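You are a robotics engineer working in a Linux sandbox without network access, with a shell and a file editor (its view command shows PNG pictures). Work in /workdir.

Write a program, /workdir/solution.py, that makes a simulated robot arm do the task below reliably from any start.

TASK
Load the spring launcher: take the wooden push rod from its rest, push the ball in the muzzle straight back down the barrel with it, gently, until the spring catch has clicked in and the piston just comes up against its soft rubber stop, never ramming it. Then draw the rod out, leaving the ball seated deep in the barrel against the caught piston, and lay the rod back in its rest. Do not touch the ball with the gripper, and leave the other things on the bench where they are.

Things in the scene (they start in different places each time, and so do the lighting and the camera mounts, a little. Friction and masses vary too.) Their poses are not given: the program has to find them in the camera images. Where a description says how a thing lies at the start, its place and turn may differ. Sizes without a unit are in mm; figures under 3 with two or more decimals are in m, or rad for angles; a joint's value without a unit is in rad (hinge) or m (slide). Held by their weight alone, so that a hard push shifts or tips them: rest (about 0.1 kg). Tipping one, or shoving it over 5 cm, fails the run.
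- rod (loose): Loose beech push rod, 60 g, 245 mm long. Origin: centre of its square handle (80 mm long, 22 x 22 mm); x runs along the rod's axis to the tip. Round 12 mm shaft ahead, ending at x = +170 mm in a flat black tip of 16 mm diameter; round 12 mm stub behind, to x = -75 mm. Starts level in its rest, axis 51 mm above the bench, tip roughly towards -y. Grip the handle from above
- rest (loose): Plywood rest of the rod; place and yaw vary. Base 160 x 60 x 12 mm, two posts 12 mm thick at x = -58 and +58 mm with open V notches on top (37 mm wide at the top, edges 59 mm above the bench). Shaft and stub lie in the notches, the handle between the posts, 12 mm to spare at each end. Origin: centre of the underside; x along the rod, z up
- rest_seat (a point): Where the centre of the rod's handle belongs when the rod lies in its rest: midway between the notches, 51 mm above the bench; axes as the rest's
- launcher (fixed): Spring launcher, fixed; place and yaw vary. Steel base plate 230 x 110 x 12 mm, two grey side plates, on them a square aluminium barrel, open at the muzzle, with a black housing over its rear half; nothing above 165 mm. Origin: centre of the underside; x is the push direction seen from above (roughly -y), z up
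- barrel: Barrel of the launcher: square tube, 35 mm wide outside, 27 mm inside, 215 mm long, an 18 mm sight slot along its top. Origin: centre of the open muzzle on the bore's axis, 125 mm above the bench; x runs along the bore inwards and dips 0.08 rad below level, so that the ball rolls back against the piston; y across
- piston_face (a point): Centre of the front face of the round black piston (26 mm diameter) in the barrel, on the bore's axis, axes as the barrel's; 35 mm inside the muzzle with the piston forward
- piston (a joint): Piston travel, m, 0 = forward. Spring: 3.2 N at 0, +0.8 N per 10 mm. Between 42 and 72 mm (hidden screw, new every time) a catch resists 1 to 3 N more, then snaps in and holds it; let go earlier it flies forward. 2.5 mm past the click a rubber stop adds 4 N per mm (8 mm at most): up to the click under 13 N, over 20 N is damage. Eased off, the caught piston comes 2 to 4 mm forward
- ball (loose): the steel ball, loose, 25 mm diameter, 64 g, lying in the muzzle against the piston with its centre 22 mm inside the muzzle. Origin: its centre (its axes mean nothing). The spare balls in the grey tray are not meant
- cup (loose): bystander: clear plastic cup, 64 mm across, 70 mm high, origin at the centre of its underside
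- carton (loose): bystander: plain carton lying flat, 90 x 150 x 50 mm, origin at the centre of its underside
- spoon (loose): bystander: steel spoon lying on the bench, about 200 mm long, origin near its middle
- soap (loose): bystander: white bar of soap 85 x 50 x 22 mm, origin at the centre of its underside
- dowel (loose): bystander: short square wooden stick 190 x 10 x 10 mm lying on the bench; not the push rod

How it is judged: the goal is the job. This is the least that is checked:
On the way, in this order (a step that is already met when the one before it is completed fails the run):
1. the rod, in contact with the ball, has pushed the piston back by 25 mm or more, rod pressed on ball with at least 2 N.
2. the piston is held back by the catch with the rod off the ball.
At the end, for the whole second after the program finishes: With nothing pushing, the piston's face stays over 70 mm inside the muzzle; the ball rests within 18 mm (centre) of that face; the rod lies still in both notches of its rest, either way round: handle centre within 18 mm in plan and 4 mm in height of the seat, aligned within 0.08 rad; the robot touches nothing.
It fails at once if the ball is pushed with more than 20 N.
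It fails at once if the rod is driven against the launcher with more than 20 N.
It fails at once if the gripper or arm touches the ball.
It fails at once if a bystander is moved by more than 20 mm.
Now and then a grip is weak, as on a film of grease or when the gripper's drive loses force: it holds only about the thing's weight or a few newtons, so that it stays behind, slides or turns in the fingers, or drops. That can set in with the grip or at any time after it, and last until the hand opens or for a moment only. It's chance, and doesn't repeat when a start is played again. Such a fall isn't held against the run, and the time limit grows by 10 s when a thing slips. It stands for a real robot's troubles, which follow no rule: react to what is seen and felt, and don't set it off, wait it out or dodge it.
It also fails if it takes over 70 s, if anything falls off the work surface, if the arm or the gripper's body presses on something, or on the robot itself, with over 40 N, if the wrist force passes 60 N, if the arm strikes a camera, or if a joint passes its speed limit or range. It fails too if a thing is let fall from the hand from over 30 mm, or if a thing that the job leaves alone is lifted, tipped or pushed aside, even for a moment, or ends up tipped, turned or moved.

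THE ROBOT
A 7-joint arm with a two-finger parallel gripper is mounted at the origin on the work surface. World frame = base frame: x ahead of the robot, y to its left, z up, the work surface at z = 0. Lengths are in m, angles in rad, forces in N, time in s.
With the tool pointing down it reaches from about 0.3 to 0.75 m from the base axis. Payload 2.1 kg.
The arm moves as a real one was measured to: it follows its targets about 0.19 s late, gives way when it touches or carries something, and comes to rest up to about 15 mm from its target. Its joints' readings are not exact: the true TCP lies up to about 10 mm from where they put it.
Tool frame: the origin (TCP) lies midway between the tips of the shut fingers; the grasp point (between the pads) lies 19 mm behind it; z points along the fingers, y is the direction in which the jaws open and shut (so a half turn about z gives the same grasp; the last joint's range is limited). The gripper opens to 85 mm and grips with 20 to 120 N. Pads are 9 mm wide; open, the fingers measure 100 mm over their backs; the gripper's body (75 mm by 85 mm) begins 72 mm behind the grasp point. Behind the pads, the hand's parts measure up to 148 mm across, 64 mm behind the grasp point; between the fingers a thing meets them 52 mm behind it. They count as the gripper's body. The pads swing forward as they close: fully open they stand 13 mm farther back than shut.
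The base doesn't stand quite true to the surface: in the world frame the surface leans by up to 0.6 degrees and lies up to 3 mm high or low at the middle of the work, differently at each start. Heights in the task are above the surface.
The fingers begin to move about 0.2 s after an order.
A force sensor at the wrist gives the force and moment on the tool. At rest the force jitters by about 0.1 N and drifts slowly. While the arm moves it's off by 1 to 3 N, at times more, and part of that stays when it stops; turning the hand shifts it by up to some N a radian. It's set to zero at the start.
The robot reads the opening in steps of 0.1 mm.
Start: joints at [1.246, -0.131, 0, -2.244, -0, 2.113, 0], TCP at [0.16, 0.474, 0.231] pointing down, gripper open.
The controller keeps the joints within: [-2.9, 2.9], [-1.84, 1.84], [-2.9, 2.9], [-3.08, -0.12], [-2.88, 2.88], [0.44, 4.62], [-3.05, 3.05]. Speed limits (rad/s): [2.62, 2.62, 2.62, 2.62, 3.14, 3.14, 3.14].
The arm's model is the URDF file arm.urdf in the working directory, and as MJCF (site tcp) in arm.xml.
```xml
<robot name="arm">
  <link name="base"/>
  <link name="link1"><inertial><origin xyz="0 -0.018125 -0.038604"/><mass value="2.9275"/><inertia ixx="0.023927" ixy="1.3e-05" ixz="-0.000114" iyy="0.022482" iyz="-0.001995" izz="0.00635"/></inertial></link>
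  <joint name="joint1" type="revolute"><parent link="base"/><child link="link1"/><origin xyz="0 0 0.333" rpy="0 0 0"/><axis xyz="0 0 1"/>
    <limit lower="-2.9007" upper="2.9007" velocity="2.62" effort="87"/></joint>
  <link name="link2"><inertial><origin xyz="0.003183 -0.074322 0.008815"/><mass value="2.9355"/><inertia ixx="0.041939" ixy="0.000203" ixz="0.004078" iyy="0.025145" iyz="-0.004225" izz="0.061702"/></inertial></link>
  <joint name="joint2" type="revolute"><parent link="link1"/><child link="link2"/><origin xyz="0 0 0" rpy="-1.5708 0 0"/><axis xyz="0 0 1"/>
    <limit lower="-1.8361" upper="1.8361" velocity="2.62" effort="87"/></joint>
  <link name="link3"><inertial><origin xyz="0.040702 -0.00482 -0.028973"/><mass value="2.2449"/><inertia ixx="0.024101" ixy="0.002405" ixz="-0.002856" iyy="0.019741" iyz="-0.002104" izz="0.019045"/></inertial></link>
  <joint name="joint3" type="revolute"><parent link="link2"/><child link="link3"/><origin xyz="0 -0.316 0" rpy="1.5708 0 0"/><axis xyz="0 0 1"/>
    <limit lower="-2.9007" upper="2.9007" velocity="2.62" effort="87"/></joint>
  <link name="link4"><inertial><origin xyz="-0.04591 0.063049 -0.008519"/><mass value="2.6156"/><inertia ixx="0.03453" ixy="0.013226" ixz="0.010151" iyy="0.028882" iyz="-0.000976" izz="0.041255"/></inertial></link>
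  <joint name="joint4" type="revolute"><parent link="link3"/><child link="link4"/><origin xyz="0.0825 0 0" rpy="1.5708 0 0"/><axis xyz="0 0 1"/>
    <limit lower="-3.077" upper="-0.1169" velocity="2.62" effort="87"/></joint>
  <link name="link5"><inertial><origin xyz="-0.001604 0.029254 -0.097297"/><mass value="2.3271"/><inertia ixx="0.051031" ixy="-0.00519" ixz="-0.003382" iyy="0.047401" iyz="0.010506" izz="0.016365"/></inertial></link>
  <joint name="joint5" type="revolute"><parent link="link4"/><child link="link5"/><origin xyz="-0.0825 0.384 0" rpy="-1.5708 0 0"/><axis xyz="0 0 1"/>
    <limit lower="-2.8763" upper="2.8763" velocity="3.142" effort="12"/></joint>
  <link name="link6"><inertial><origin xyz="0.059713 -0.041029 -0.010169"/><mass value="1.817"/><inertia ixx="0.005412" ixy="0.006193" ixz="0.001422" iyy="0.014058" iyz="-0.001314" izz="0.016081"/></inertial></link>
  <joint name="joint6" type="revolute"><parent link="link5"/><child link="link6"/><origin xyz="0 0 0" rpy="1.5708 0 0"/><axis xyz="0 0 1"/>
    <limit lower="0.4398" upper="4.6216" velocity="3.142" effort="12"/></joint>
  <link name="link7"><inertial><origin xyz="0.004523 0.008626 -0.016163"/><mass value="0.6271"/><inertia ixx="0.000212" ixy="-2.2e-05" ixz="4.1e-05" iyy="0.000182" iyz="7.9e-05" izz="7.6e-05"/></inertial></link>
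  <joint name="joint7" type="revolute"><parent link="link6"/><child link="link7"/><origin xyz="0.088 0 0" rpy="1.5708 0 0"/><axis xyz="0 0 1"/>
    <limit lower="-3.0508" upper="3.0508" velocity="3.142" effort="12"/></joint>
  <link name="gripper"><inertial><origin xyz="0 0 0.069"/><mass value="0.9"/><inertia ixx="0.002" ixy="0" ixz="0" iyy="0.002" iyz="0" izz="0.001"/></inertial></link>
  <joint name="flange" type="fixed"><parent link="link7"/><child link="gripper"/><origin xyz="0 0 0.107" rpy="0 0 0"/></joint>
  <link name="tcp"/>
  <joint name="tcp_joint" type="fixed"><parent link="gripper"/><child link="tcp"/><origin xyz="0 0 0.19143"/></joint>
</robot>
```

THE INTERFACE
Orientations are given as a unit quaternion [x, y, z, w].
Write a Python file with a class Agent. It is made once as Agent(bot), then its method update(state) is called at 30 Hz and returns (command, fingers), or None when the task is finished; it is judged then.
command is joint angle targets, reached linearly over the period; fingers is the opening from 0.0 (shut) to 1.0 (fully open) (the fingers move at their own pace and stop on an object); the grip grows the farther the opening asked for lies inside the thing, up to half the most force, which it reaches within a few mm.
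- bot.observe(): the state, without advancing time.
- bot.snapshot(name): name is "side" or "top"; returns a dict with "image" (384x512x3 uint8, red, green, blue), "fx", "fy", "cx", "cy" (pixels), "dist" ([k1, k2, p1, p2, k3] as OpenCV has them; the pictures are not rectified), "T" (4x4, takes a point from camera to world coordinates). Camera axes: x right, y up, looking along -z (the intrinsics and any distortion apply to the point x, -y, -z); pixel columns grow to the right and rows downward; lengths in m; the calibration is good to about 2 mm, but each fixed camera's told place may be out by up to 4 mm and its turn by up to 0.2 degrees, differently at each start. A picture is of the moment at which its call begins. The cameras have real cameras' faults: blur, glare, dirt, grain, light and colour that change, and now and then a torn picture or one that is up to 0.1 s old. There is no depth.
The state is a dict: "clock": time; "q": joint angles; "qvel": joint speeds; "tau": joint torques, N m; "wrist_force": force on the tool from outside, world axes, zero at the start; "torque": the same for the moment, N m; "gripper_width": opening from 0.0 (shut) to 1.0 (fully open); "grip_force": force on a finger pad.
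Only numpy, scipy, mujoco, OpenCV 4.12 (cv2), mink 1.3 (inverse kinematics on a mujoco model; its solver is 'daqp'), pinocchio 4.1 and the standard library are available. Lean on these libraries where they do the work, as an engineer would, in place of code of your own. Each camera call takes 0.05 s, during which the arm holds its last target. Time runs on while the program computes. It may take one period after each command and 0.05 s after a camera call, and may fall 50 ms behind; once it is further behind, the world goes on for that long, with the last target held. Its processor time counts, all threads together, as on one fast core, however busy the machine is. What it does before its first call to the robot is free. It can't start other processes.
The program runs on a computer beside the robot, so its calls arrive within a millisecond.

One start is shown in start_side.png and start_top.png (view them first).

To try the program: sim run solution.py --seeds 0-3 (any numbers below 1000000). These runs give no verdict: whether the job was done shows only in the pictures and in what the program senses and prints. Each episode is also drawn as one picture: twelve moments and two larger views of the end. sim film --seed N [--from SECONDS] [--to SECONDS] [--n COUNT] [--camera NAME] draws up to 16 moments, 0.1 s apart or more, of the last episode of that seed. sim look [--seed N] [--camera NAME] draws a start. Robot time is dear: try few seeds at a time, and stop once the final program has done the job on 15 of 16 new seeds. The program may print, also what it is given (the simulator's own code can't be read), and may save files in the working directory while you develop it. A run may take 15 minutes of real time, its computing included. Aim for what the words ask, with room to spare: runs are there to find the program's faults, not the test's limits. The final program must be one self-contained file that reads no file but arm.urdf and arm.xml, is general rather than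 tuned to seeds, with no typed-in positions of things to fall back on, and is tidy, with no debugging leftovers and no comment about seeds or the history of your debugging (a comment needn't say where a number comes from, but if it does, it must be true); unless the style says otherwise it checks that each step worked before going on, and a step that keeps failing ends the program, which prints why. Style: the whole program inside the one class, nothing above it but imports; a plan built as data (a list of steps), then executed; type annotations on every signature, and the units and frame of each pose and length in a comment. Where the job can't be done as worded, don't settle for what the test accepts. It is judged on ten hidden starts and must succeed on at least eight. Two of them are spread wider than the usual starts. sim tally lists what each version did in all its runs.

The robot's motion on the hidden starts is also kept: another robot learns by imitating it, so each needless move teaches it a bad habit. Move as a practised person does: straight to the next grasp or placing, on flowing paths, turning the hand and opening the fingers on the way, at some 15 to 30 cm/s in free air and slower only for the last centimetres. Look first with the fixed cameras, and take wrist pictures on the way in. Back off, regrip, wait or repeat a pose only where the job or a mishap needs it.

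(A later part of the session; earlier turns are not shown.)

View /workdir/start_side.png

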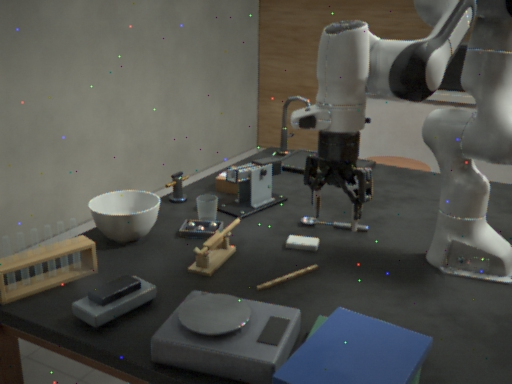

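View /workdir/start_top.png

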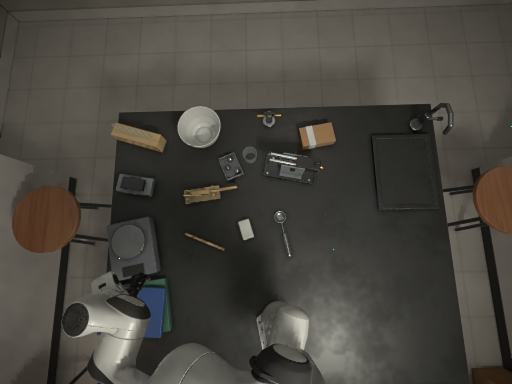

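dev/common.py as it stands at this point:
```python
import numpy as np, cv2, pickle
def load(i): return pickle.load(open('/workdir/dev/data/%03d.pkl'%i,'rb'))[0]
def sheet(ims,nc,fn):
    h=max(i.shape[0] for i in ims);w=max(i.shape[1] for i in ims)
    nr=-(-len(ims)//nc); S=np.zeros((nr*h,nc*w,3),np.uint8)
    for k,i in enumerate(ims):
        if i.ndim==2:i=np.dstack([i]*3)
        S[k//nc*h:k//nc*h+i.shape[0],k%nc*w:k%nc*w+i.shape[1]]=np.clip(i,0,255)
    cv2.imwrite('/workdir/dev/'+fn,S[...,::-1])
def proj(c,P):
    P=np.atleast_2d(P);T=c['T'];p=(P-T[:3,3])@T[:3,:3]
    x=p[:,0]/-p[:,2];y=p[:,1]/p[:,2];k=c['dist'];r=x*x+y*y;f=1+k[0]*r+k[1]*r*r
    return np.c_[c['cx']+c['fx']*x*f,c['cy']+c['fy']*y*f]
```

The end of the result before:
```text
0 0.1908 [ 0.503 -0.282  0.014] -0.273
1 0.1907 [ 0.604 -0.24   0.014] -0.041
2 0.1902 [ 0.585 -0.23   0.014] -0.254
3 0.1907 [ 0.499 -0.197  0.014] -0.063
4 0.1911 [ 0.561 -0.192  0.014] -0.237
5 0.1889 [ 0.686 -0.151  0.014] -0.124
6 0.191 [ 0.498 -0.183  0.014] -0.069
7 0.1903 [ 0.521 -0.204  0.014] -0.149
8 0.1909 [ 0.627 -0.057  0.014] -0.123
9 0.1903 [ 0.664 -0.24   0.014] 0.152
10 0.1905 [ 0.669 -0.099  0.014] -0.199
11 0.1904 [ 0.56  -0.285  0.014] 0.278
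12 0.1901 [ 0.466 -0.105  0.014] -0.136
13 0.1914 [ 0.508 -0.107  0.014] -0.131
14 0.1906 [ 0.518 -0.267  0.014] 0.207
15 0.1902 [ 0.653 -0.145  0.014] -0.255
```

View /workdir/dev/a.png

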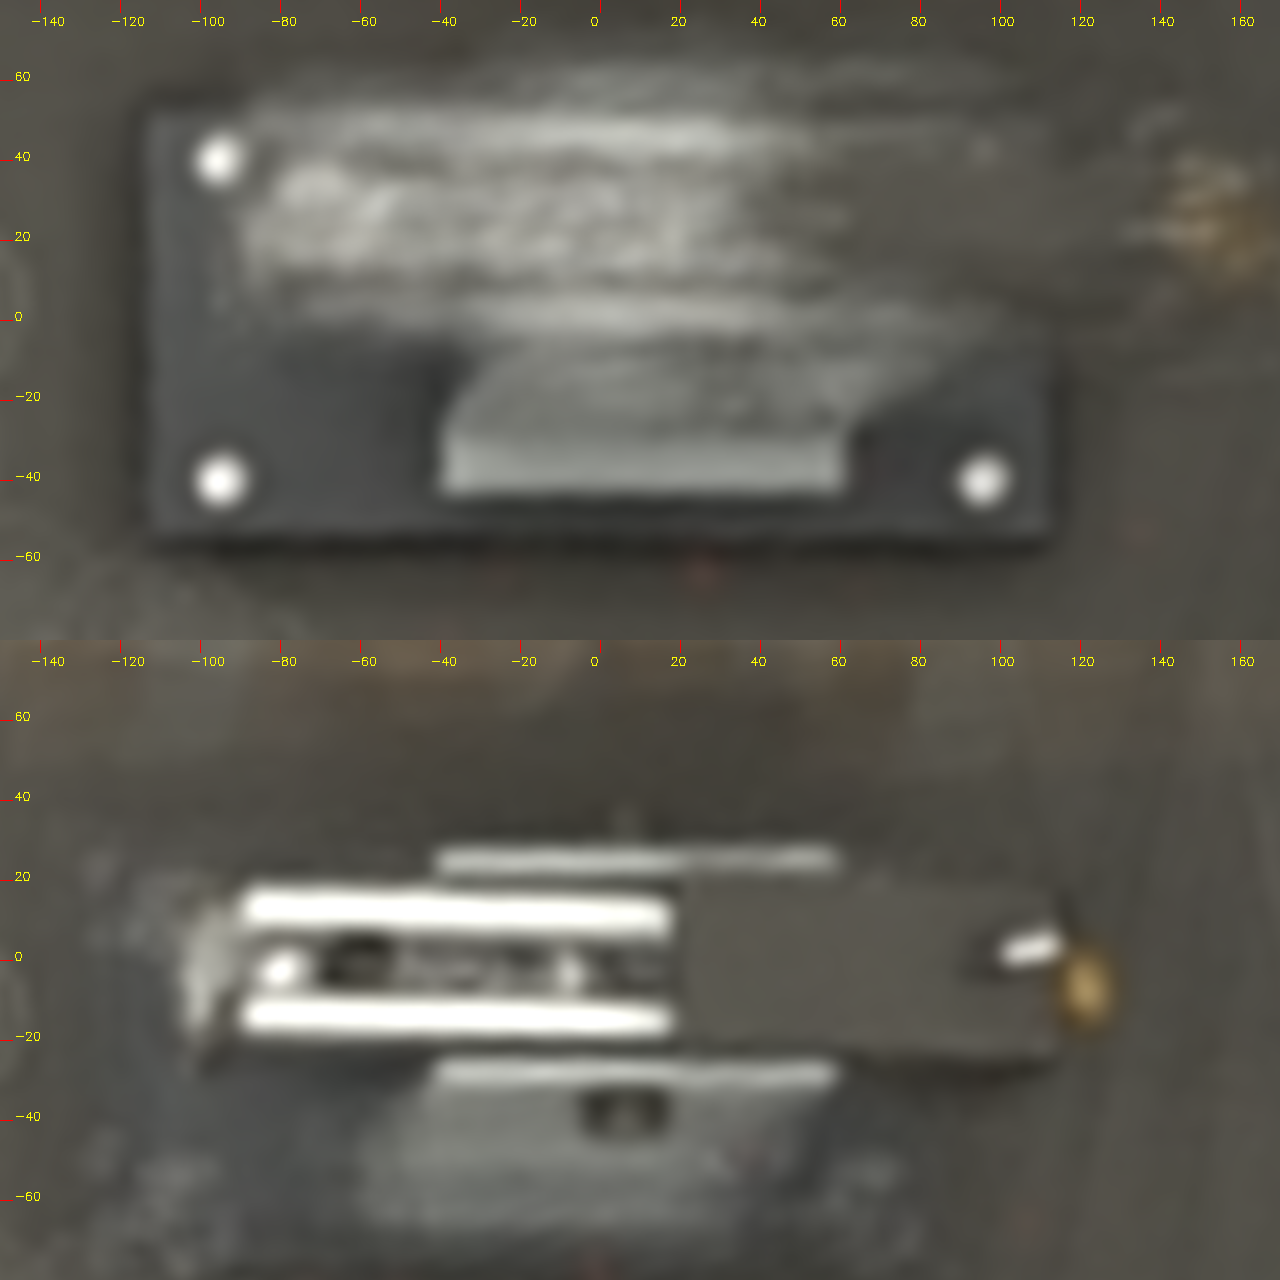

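```bash
cd /workdir/dev; cat > fit.py <<'E'
from common import *
from scipy.spatial.transform import Rotation as Rot
import itertools,time
cv2.setNumThreads(1)
def pose(p,yaw=0,pitch=0):
    T=np.eye(4);T[:3,:3]=Rot.from_euler('ZY',[yaw,pitch]).as_matrix();T[:3,3]=p;return T
def box(x,y,z,T=np.eye(4)):
    C=np.array(list(itertools.product(x,y,z)))*1e-3;out=[]
    for ax in range(3):
        for s,v in ((-1,C[:,ax].min()),(1,C[:,ax].max())):
            out.append((C[C[:,ax]==v]@T[:3,:3].T+T[:3,3],s*T[:3,ax]))
    return out
def cyl(a,b,r):
    a=np.array(a)*1e-3;b=np.array(b)*1e-3;u,v=np.linalg.svd([b-a])[2][1:];t=np.arange(12)*np.pi/6
    ring=r*1e-3*(np.outer(np.cos(t),u)+np.outer(np.sin(t),v))
    return [(np.r_[a+ring,b+ring],np.zeros(3))]
D0=dict(mx=-95,rail0=5,h0=112,h1=212,hw=21,ht=21,hb=-21,p0=-40,p1=60,pi=23,po=29,pz=140,fw=43,fz=17,kx=8,kz=120,kr=11,kl=38,col=19,sz=15,sr=6,px0=33,px1=47)
def launcher(d):
    B=pose([d['mx']*1e-3,0,.125],0,.08)
    m=box((-115,115),(-55,55),(0,12))
    for x in(-95,95):
        for y in(40,-40): m+=cyl((x,y,12),(x,y,d['sz']),d['sr'])
    px=(d['p0'],d['p1'])
    m+=box(px,(d['po'],d['fw']),(12,d['fz']))+box(px,(d['pi'],d['po']),(12,d['pz']))
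    m+=box((d['h0'],d['h1']),(-d['hw'],d['hw']),(d['hb'],d['ht']),B)
    bx=(d['rail0'],d['h0']);cx=(0,d['rail0']);c=d['col']
    m+=box(cx,(13.5,c),(-c,c),B)+box(bx,(-13.5,13.5),(-17.5,-13.5),B)+box(bx,(13.5,17.5),(-17.5,17.5),B)
    m+=box(cx,(-13.5,13.5),(-c,-13.5),B)
    m+=box((d['px0'],d['px1']),(-12,12),(-12,12),B)
    m+=box(bx,(9,17.5),(13.5,17.5),B)+box(bx,(-17.5,-13.5),(-17.5,17.5),B)+box(bx,(-17.5,-9),(13.5,17.5),B)
    m+=box(cx,(-c,-13.5),(-c,c),B)
    m+=box(px,(-d['po'],-d['pi']),(12,d['pz']))+box(px,(-d['fw'],-d['po']),(12,d['fz']))
    m+=cyl((d['kx'],-d['po'],d['kz']),(d['kx'],-d['kl'],d['kz']),d['kr'])
    return m
SS=4
def labels(c,m,T,roi):
    u0,v0,w,h=roi;L=np.zeros((h*SS,w*SS),np.uint8)
    eye=(c['T'][:3,3]-T[:3,3])@T[:3,:3]
    uv=proj(c,np.concatenate([p for p,n in m])@T[:3,:3].T+T[:3,3])
    uv=np.round(((uv-[u0,v0]+.5)*SS-.5)*16).astype(np.int32);k=0
    for j,(p,n) in enumerate(m):
        if n@(eye-p[0])>=0: cv2.fillConvexPoly(L,cv2.convexHull(uv[k:k+len(p)]),j+1,8,4)
        k+=len(p)
    return L
def band(a): return a-cv2.GaussianBlur(a,(0,0),2.0)
def soften(a,s): return band(cv2.GaussianBlur(a,(0,0),s))
class View:
    def __init__(s,c,img,m,T,blur):
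        s.c=c;s.blur=blur
        uv=proj(c,np.concatenate([p for p,n in m])@T[:3,:3].T+T[:3,3])
        lo=np.maximum(uv.min(0).astype(int)-6,0);hi=np.minimum(uv.max(0).astype(int)+8,[512,384])
        s.roi=(*lo,*(hi-lo));s.raw=img[lo[1]:hi[1],lo[0]:hi[0]].astype(np.float32)
        s.y=soften(s.raw,.6).reshape(-1,3);s.w=np.ones(len(s.y),np.float32)
    def paint(s,m,T):
        L=labels(s.c,m,T,s.roi);a=s.col[L]
        return soften(cv2.resize(a,s.roi[2:],interpolation=cv2.INTER_AREA),s.blur).reshape(-1,3)
    def colours(s,m,T):
        L=labels(s.c,m,T,s.roi);w,h=s.roi[2:];n=len(m)+1
        idx=(np.arange(h*SS)[:,None]//SS*w+np.arange(w*SS)//SS)*n+L
        C=np.bincount(idx.ravel(),minlength=w*h*n).reshape(h,w,n).astype(np.float32)/SS**2
        use=np.flatnonzero(C.sum((0,1))>.5)[1:]
        near=cv2.dilate((C[...,0]<1).astype(np.uint8),np.ones((5,5),np.uint8)).ravel()
        A=soften(np.ascontiguousarray(C[...,use]),s.blur).reshape(w*h,-1)
        s.w=near.astype(np.float32)
        for _ in range(3):
            Aw=A*s.w[:,None];x=np.linalg.solve(Aw.T@A+.02*np.eye(len(use)),Aw.T@s.y).astype(np.float32)
            r=s.y-A@x;e=(r*r).mean(1);sc=np.median(e[near>0])*6;s.w=near/(1+e/sc)
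        s.col=np.zeros((n,3),np.float32);s.col[use]=x;s.r=r;s.sc=sc;s.near=near
        s.gain=1-(s.w*e).sum()/(s.w*(s.y**2).mean(1)).sum()
def fit(v,mk,x,steps,it=8,prior=None):
    x=np.array(x,float);x0=x.copy()
    for _ in range(it):
        v.colours(*mk(x));J=[]
        for k,h in enumerate(steps):
            d=np.zeros(len(x));d[k]=h;J.append((v.paint(*mk(x+d))-v.paint(*mk(x-d))).ravel()/2)
        J=np.array(J);W=J*np.repeat(v.w,3)/v.sc
        x+=np.linalg.solve(W@J.T+1e-3*np.eye(len(x)),W@v.r.ravel())*steps*1.3
    v.colours(*mk(x));return x
def show(v,m,T,k=6):
    L=labels(v.c,m,T,v.roi);a=cv2.resize(v.raw,None,fx=k,fy=k,interpolation=cv2.INTER_CUBIC);a=(a/np.percentile(a,99.5)).clip(0,1)*255
    L=cv2.resize(L,a.shape[1::-1],interpolation=cv2.INTER_NEAREST);e=np.zeros(L.shape,bool);e[1:]|=L[1:]!=L[:-1];e[:,1:]|=L[:,1:]!=L[:,:-1]
    a[e]=a[e]*.5+np.array([128,0,0]);return a
def clean(fr):
    a=np.mean([x['image'] for x in fr],0).astype(np.float32);md=cv2.medianBlur(a,3);d=a-md
    return np.where((np.ptp(d,axis=2)>45)[...,None],md,a)
E
cat > f1.py <<'E'
from fit import *
l0=np.load('l0.npy');d=dict(D0);V=[]
for i in range(16):
    f=load(i);V.append([View(f['top'][0],clean(f['top']),launcher(d),pose([*l0[i,:2],0],l0[i,2]),.8),i,None])
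for i in (1,2,4,5,8,9,10,15):
    f=load(i);V.append([View(f['side'][0],clean(f['side']),launcher(d),pose([*l0[i,:2],0],l0[i,2]),.9),i,np.zeros(2)])
def TT(i,s):
    T=pose([*l0[i,:2],0],l0[i,2])
    if s is not None: T[:3,3]+=s[0]*np.array([.87,.49,0])+[0,0,s[1]]
    return T
keys=list(d)
for rnd in range(7):
    m=launcher(d);H=np.eye(len(keys))*5;g=0
    for e in V:
        v,i,s=e
        if s is None: l0[i]=fit(v,lambda x:(m,pose([*x[:2],0],x[2])),l0[i],np.array([.001,.001,.01]),4)
        else: e[2]=fit(v,lambda x:(m,TT(i,x)),s,np.array([.001,.001]),5)
        T=TT(i,e[2]);J=[]
        for k in keys: J.append((v.paint(launcher({**d,k:d[k]+1}),T)-v.paint(launcher({**d,k:d[k]-1}),T)).ravel()/2)
        J=np.array(J);W=J*np.repeat(v.w,3)/v.sc;H+=W@J.T;g=g+W@v.r.ravel()
    dx=np.linalg.solve(H,g)*1.4
    for k,x in zip(keys,dx):d[k]+=x
    print({k:round(float(x),1) for k,x in d.items()},np.mean([e[0].gain for e in V]))
for v,i,s in V: print(i,s if s is None else (s*1e3).round(1),round(v.gain,2))
np.save('l1.npy',l0)
m=launcher(d);sheet([show(v,m,TT(i,s)) for v,i,s in V[8:]],4,'a.png')
E
time OMP_NUM_THREADS=1 python f1.py
```

View /workdir/dev/a.png

```text
{'mx': -95.6, 'rail0': 5.5, 'h0': 112.1, 'h1': 211.3, 'hw': 20.9, 'ht': 22.4, 'hb': -21.7, 'p0': -39.6, 'p1': 59.1, 'pi': 23.5, 'po': 28.6, 'pz': 138.6, 'fw': 42.9, 'fz': 16.7, 'kx': 9.6, 'kz': 118.4, 'kr': 11.2, 'kl': 36.9, 'col': 19.3, 'sz': 16.5, 'sr': 5.6, 'px0': 33.3, 'px1': 46.7} 0.83792025
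{'mx': -96.0, 'rail0': 6.0, 'h0': 112.3, 'h1': 210.9, 'hw': 20.7, 'ht': 23.8, 'hb': -22.8, 'p0': -39.3, 'p1': 58.8, 'pi': 23.8, 'po': 28.5, 'pz': 138.0, 'fw': 42.7, 'fz': 16.6, 'kx': 10.0, 'kz': 117.9, 'kr': 11.3, 'kl': 36.6, 'col': 19.5, 'sz': 17.6, 'sr': 5.3, 'px0': 33.5, 'px1': 46.2} 0.86189294
{'mx': -96.3, 'rail0': 6.3, 'h0': 112.5, 'h1': 211.0, 'hw': 20.7, 'ht': 24.8, 'hb': -23.3, 'p0': -39.2, 'p1': 58.6, 'pi': 24.0, 'po': 28.3, 'pz': 137.5, 'fw': 42.7, 'fz': 16.6, 'kx': 10.2, 'kz': 117.6, 'kr': 11.3, 'kl': 36.4, 'col': 19.7, 'sz': 18.2, 'sr': 5.1, 'px0': 33.6, 'px1': 45.4} 0.8716779
{'mx': -96.7, 'rail0': 6.7, 'h0': 112.8, 'h1': 211.0, 'hw': 20.7, 'ht': 25.4, 'hb': -23.0, 'p0': -39.1, 'p1': 58.6, 'pi': 24.1, 'po': 28.3, 'pz': 137.1, 'fw': 42.7, 'fz': 16.6, 'kx': 10.3, 'kz': 117.6, 'kr': 11.2, 'kl': 36.4, 'col': 19.7, 'sz': 18.7, 'sr': 4.9, 'px0': 33.8, 'px1': 45.2} 0.8751204
{'mx': -96.9, 'rail0': 6.9, 'h0': 113.0, 'h1': 211.1, 'hw': 20.7, 'ht': 25.7, 'hb': -22.9, 'p0': -39.1, 'p1': 58.6, 'pi': 24.2, 'po': 28.2, 'pz': 136.8, 'fw': 42.7, 'fz': 16.6, 'kx': 10.4, 'kz': 117.5, 'kr': 11.1, 'kl': 36.3, 'col': 19.8, 'sz': 19.0, 'sr': 4.8, 'px0': 33.8, 'px1': 45.0} 0.8767195
{'mx': -97.2, 'rail0': 7.2, 'h0': 113.2, 'h1': 211.2, 'hw': 20.7, 'ht': 25.8, 'hb': -22.6, 'p0': -39.1, 'p1': 58.6, 'pi': 24.3, 'po': 28.2, 'pz': 136.4, 'fw': 42.7, 'fz': 16.6, 'kx': 10.5, 'kz': 117.4, 'kr': 11.0, 'kl': 36.3, 'col': 19.9, 'sz': 19.2, 'sr': 4.8, 'px0': 33.7, 'px1': 45.0} 0.87765336
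{'mx': -97.3, 'rail0': 7.4, 'h0': 113.3, 'h1': 211.3, 'hw': 20.8, 'ht': 25.9, 'hb': -22.6, 'p0': -39.1, 'p1': 58.7, 'pi': 24.3, 'po': 28.2, 'pz': 136.1, 'fw': 42.8, 'fz': 16.7, 'kx': 10.6, 'kz': 117.4, 'kr': 10.9, 'kl': 36.3, 'col': 19.9, 'sz': 19.2, 'sr': 4.7, 'px0': 33.8, 'px1': 45.0} 0.8788274
0 None 0.95
1 None 0.94
2 None 0.93
3 None 0.91
4 None 0.95
5 None 0.94
6 None 0.93
7 None 0.93
8 None 0.95
9 None 0.93
10 None 0.95
11 None 0.93
12 None 0.89
13 None 0.92
14 None 0.93
15 None 0.86
1 [-2.7 -0.3] 0.77
2 [ 4.2 -3.4] 0.72
4 [ 6.9 -3.6] 0.74
5 [ 3.4 -2.9] 0.8
8 [-3.2  0.9] 0.81
9 [  2.3 -12.2] 0.83
10 [ 2.4 -6.7] 0.85
15 [-3.5 -6.1] 0.75

real	0m45.658s
user	0m45.029s
sys	0m0.321s
```

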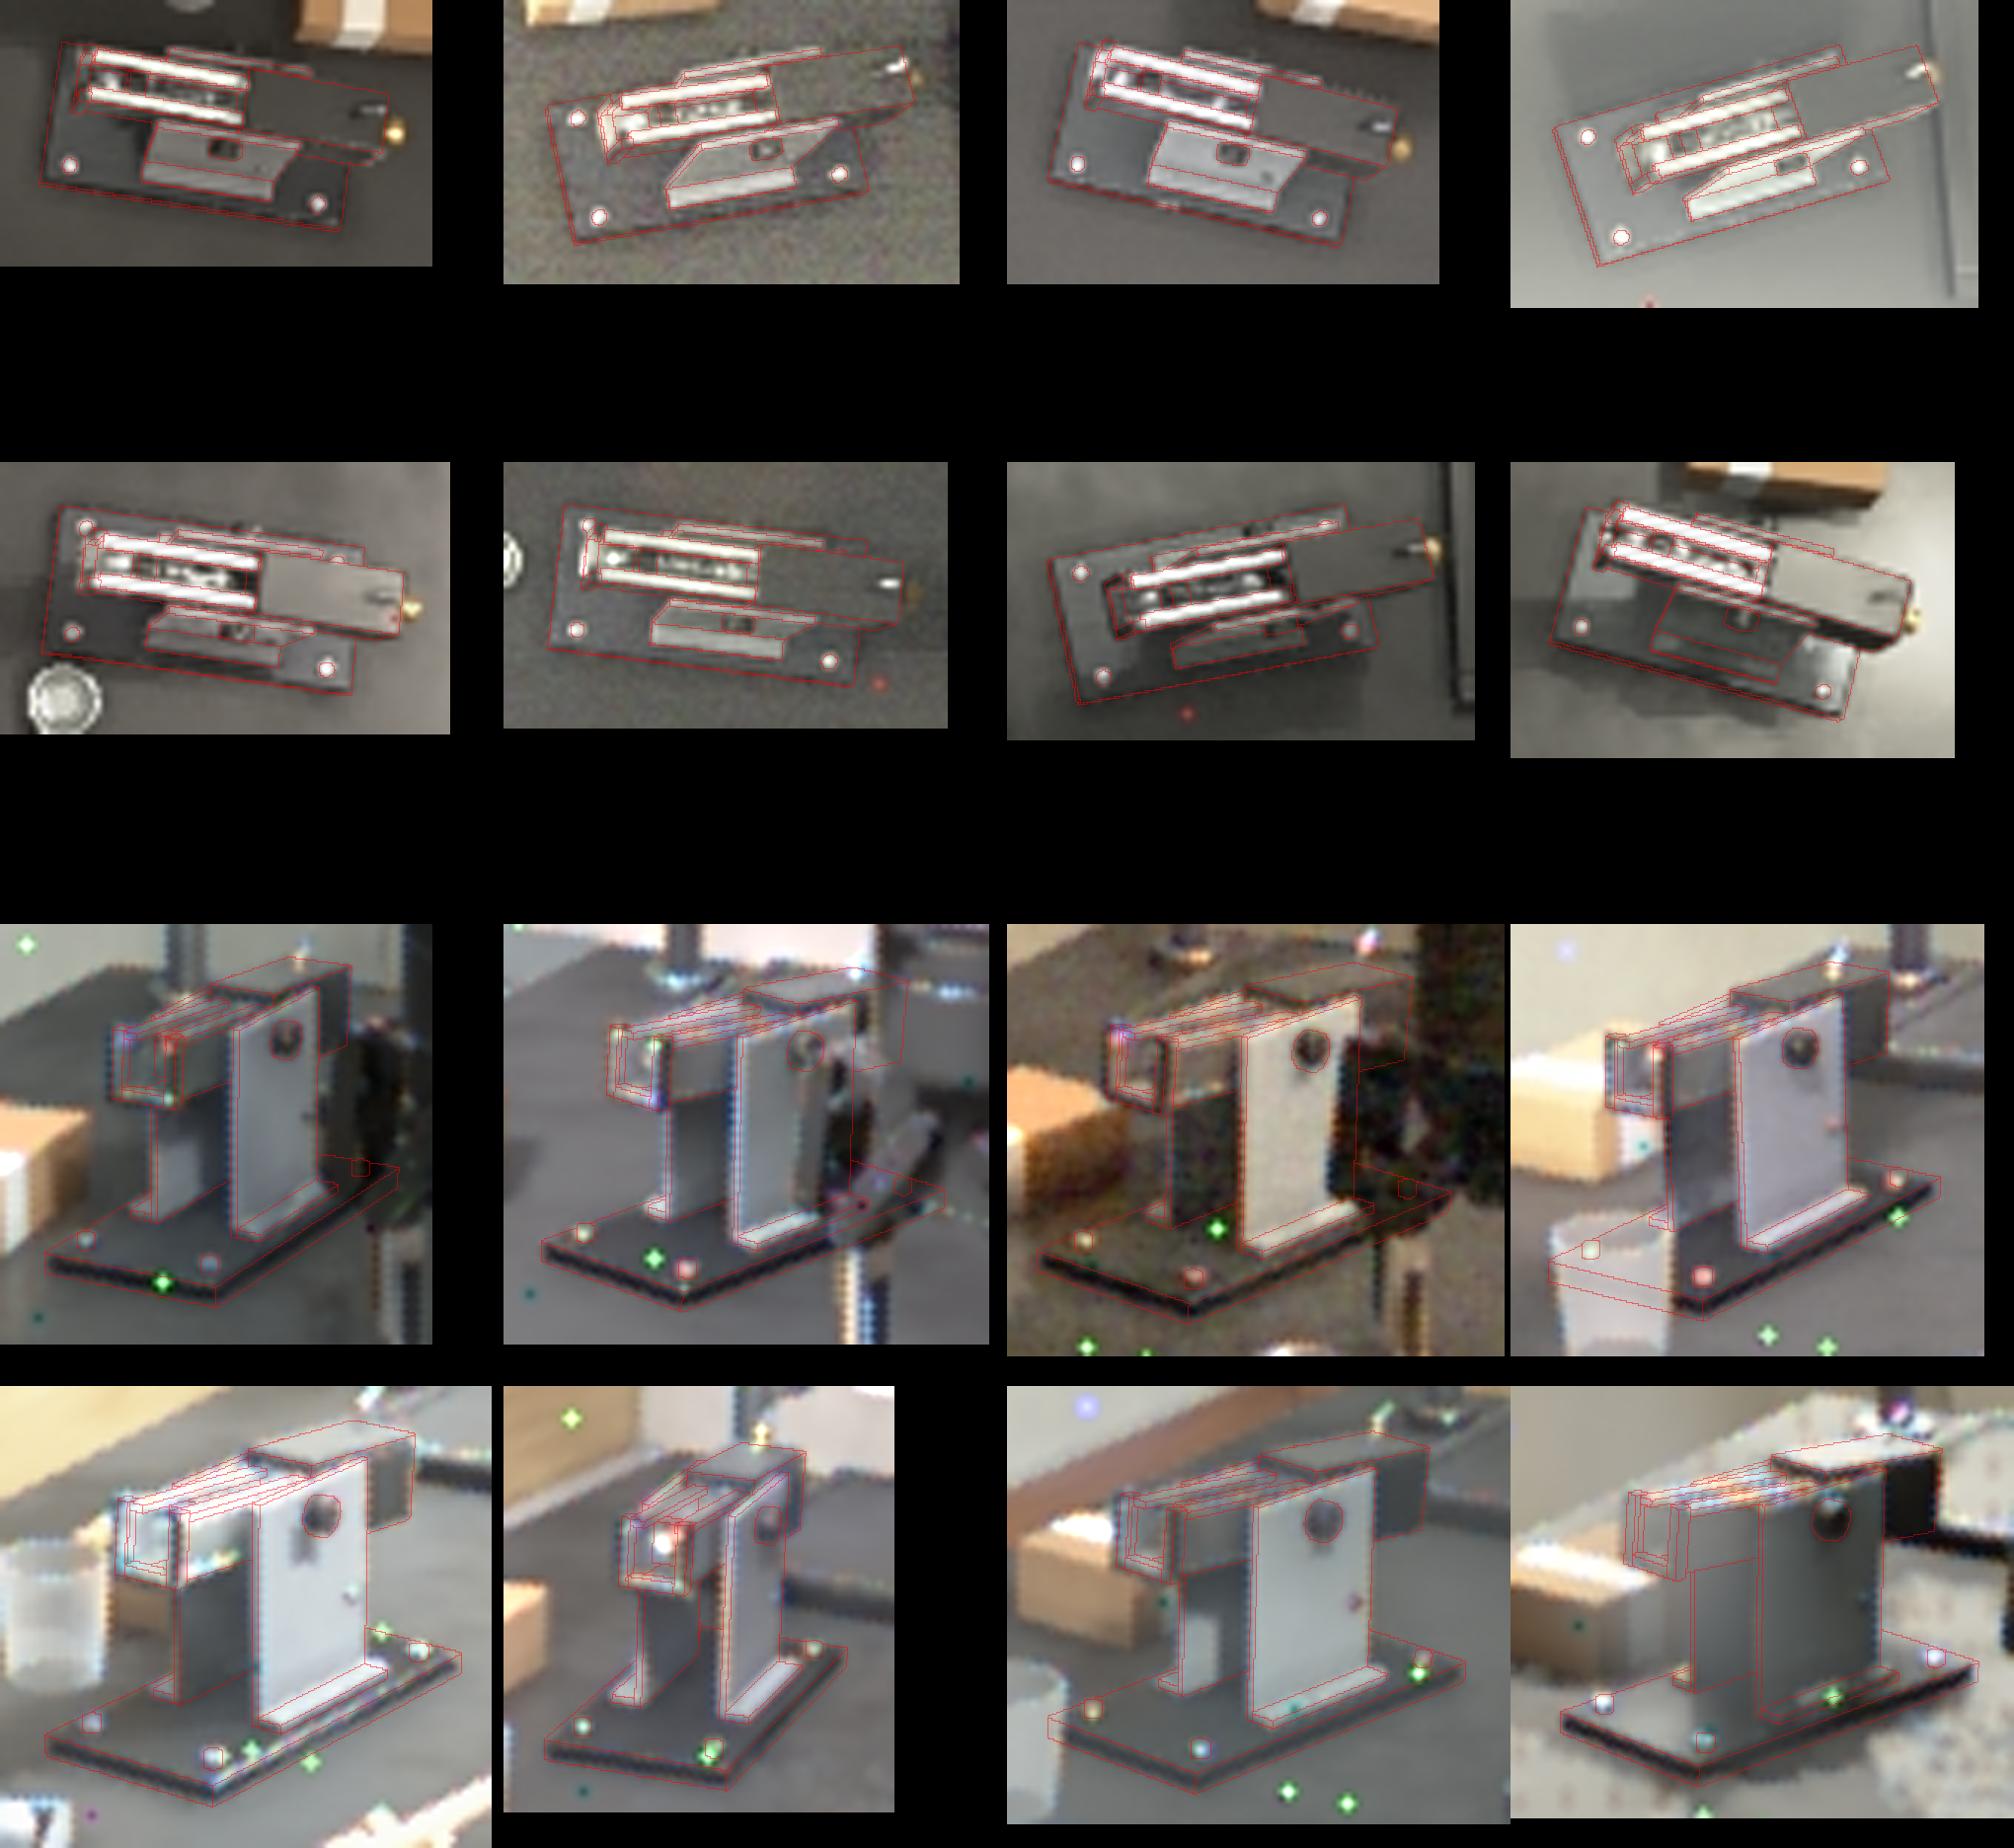

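```bash
cd /workdir/dev; cat > f2.py <<'E'
from fit import *
def rod(T=np.eye(4),te=160):
    m=cyl((te,0,0),(170,0,0),8)+cyl((40,0,0),(te,0,0),6)+box((-40,40),(-11,11),(-11,11))+cyl((-75,0,0),(-40,0,0),6)
    return [(p@T[:3,:3].T+T[:3,3],T[:3,:3]@n) for p,n in m]
def rest():
    m=box((-80,80),(-30,30),(0,12))
    for x in(58,-58): m+=box((x-6,x+6),(-18,18),(12,45))
    return m
def search(c,img,layers,yaws,G=.004):
    xs=np.arange(.15,.95,G);ys=np.arange(-.65,.65,G);X,Y=np.meshgrid(xs,ys,indexing='ij');n=45
    A,B=np.meshgrid(np.arange(-n,n+1)*G,np.arange(-n,n+1)*G,indexing='ij')
    R=[band(cv2.remap(img,proj(c,np.c_[X.ravel(),Y.ravel(),np.full(X.size,z)]).astype(np.float32).reshape(*X.shape,2),None,cv2.INTER_LINEAR,borderMode=cv2.BORDER_REPLICATE)) for z,_ in layers]
    S=[]
    for yaw in yaws:
        a=(np.cos(yaw)*A+np.sin(yaw)*B)*1e3;b=(-np.sin(yaw)*A+np.cos(yaw)*B)*1e3;s=0
        for r,(z,rects) in zip(R,layers):
            t=sum(np.clip(np.minimum(a-x0,x1-a)/4+.5,0,1)*np.clip(np.minimum(b-y0,y1-b)/4+.5,0,1) for x0,x1,y0,y1 in rects).astype(np.float32)
            t=band(cv2.GaussianBlur(t,(0,0),.7));
            r=r/np.sqrt(cv2.GaussianBlur(r*r,(0,0),5)+r.var()*.3)
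            s=s+cv2.filter2D(r,-1,t/np.abs(t).sum(),borderType=cv2.BORDER_CONSTANT)
        S.append(s/len(layers))
    S=np.array(S);out=[]
    for _ in range(3):
        k,i,j=np.unravel_index(S.argmax(),S.shape);out.append((xs[i],ys[j],yaws[k],S[k,i,j]));S[:,max(i-6,0):i+7,max(j-6,0):j+7]=-9
    return np.array(out)
if __name__=='__main__':
  np.set_printoptions(precision=3,suppress=True,linewidth=200)
  l1=np.load('l1.npy');ims=[];R=[]
  for i in range(16):
    f=load(i);c=f['top'][0];img=clean(f['top'][:2]);g=img.mean(2);yaws=-np.pi/2+np.arange(-.7,.71,.07)
    t=time.time()
    a=search(c,g,[(.138,[(-89,17,9,17.5),(-89,17,-17.5,-9),(-40,60,24,27),(-40,60,-27,-24)]),(.015,[(-101,-89,-46,-34),(89,101,-46,-34),(-40,60,-43,-30)])],yaws)
    b=search(c,img[...,0]*1.5-img[...,2],[(.012,[(-80,80,-30,30)]),(.051,[(85,160,-6,6)])],yaws)
    t=time.time()-t
    m=rest()+rod(pose([0,0,.051]));mk=lambda x:(m,pose([*x[:2],0],x[2]))
    t2=time.time();v=View(c,img,*mk(b[0]),.8);x=fit(v,mk,b[0,:3],np.array([.001,.001,.01]),6);t2=time.time()-t2
    print(i,a[0,:3]-l1[i],a[:,3],'|',x,x-b[0,:3],b[:,3],round(v.gain,2),round(t,2),round(t2,2));ims.append(show(v,*mk(x)));R.append(x)
  sheet(ims,4,'a.png');np.save('r1.npy',R)
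E
OMP_NUM_THREADS=1 python f2.py
```

View /workdir/dev/a.png

```text
0 [ 0.    -0.    -0.007] [1.038 0.561 0.543] | [ 0.38   0.358 -1.411] [-0.002  0.     0.019] [1.081 0.764 0.629] 0.89 0.56 0.07
1 [ 0.001 -0.002 -0.026] [0.809 0.505 0.504] | [ 0.444  0.281 -1.531] [ 0.002 -0.001 -0.03 ] [1.    0.635 0.616] 0.88 0.58 0.06
2 [-0.002 -0.003 -0.015] [0.962 0.568 0.542] | [ 0.465  0.315 -1.799] [-0.001 -0.003 -0.018] [0.966 0.733 0.668] 0.87 0.55 0.06
3 [ 0.001 -0.002 -0.01 ] [0.873 0.541 0.52 ] | [ 0.509  0.269 -1.788] [-0.001 -0.001 -0.007] [1.107 0.736 0.71 ] 0.87 0.5 0.06
4 [0.002 0.001 0.03 ] [0.939 0.519 0.494] | [ 0.509  0.404 -1.234] [-0.001  0.002 -0.013] [1.08  0.726 0.685] 0.89 0.43 0.05
5 [ 0.001  0.001 -0.009] [1.023 0.545 0.511] | [ 0.382  0.411 -1.291] [ 0.    -0.003 -0.   ] [1.122 0.779 0.763] 0.9 0.45 0.06
6 [-0.001  0.     0.001] [0.887 0.599 0.525] | [ 0.519  0.17  -1.33 ] [-0.003  0.     0.031] [1.036 0.721 0.647] 0.88 0.5 0.06
7 [-0.    -0.002  0.015] [0.924 0.56  0.543] | [ 0.509  0.205 -1.563] [-0.001 -0.001  0.008] [1.123 0.717 0.709] 0.85 0.44 0.04
8 [ 0.001 -0.002 -0.011] [1.027 0.533 0.521] | [ 0.44   0.213 -1.74 ] [ 0.002 -0.001 -0.029] [0.929 0.66  0.609] 0.87 0.59 0.07
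9 [-0.001  0.001 -0.014] [1.016 0.558 0.518] | [ 0.394  0.353 -1.231] [-0.     0.003 -0.01 ] [0.839 0.618 0.618] 0.9 0.56 0.07
10 [ 0.001  0.002 -0.009] [0.927 0.543 0.515] | [ 0.428  0.405 -1.337] [-0.002 -0.001  0.024] [1.016 0.677 0.632] 0.87 0.55 0.06
11 [-0.001  0.002  0.004] [0.9   0.454 0.454] | [ 0.549  0.399 -1.898] [-0.001  0.001  0.023] [1.012 0.731 0.682] 0.9 0.56 0.06
12 [-0.001 -0.003 -0.008] [0.816 0.521 0.485] | [ 0.382  0.288 -1.634] [ 0.    -0.002  0.007] [0.988 0.667 0.626] 0.82 0.42 0.04
13 [-0.002 -0.003 -0.005] [0.919 0.568 0.56 ] | [ 0.48   0.306 -1.342] [-0.002 -0.     0.019] [1.09  0.726 0.636] 0.87 0.49 0.04
14 [0.001 0.    0.   ] [0.686 0.506 0.481] | [ 0.546  0.334 -1.627] [-0.     0.     0.013] [1.059 0.669 0.641] 0.8 0.44 0.04
15 [-0.002 -0.002 -0.024] [0.663 0.519 0.507] | [ 0.623  0.357 -1.901] [-0.003 -0.001  0.02 ] [1.033 0.698 0.61 ] 0.85 0.39 0.07
```

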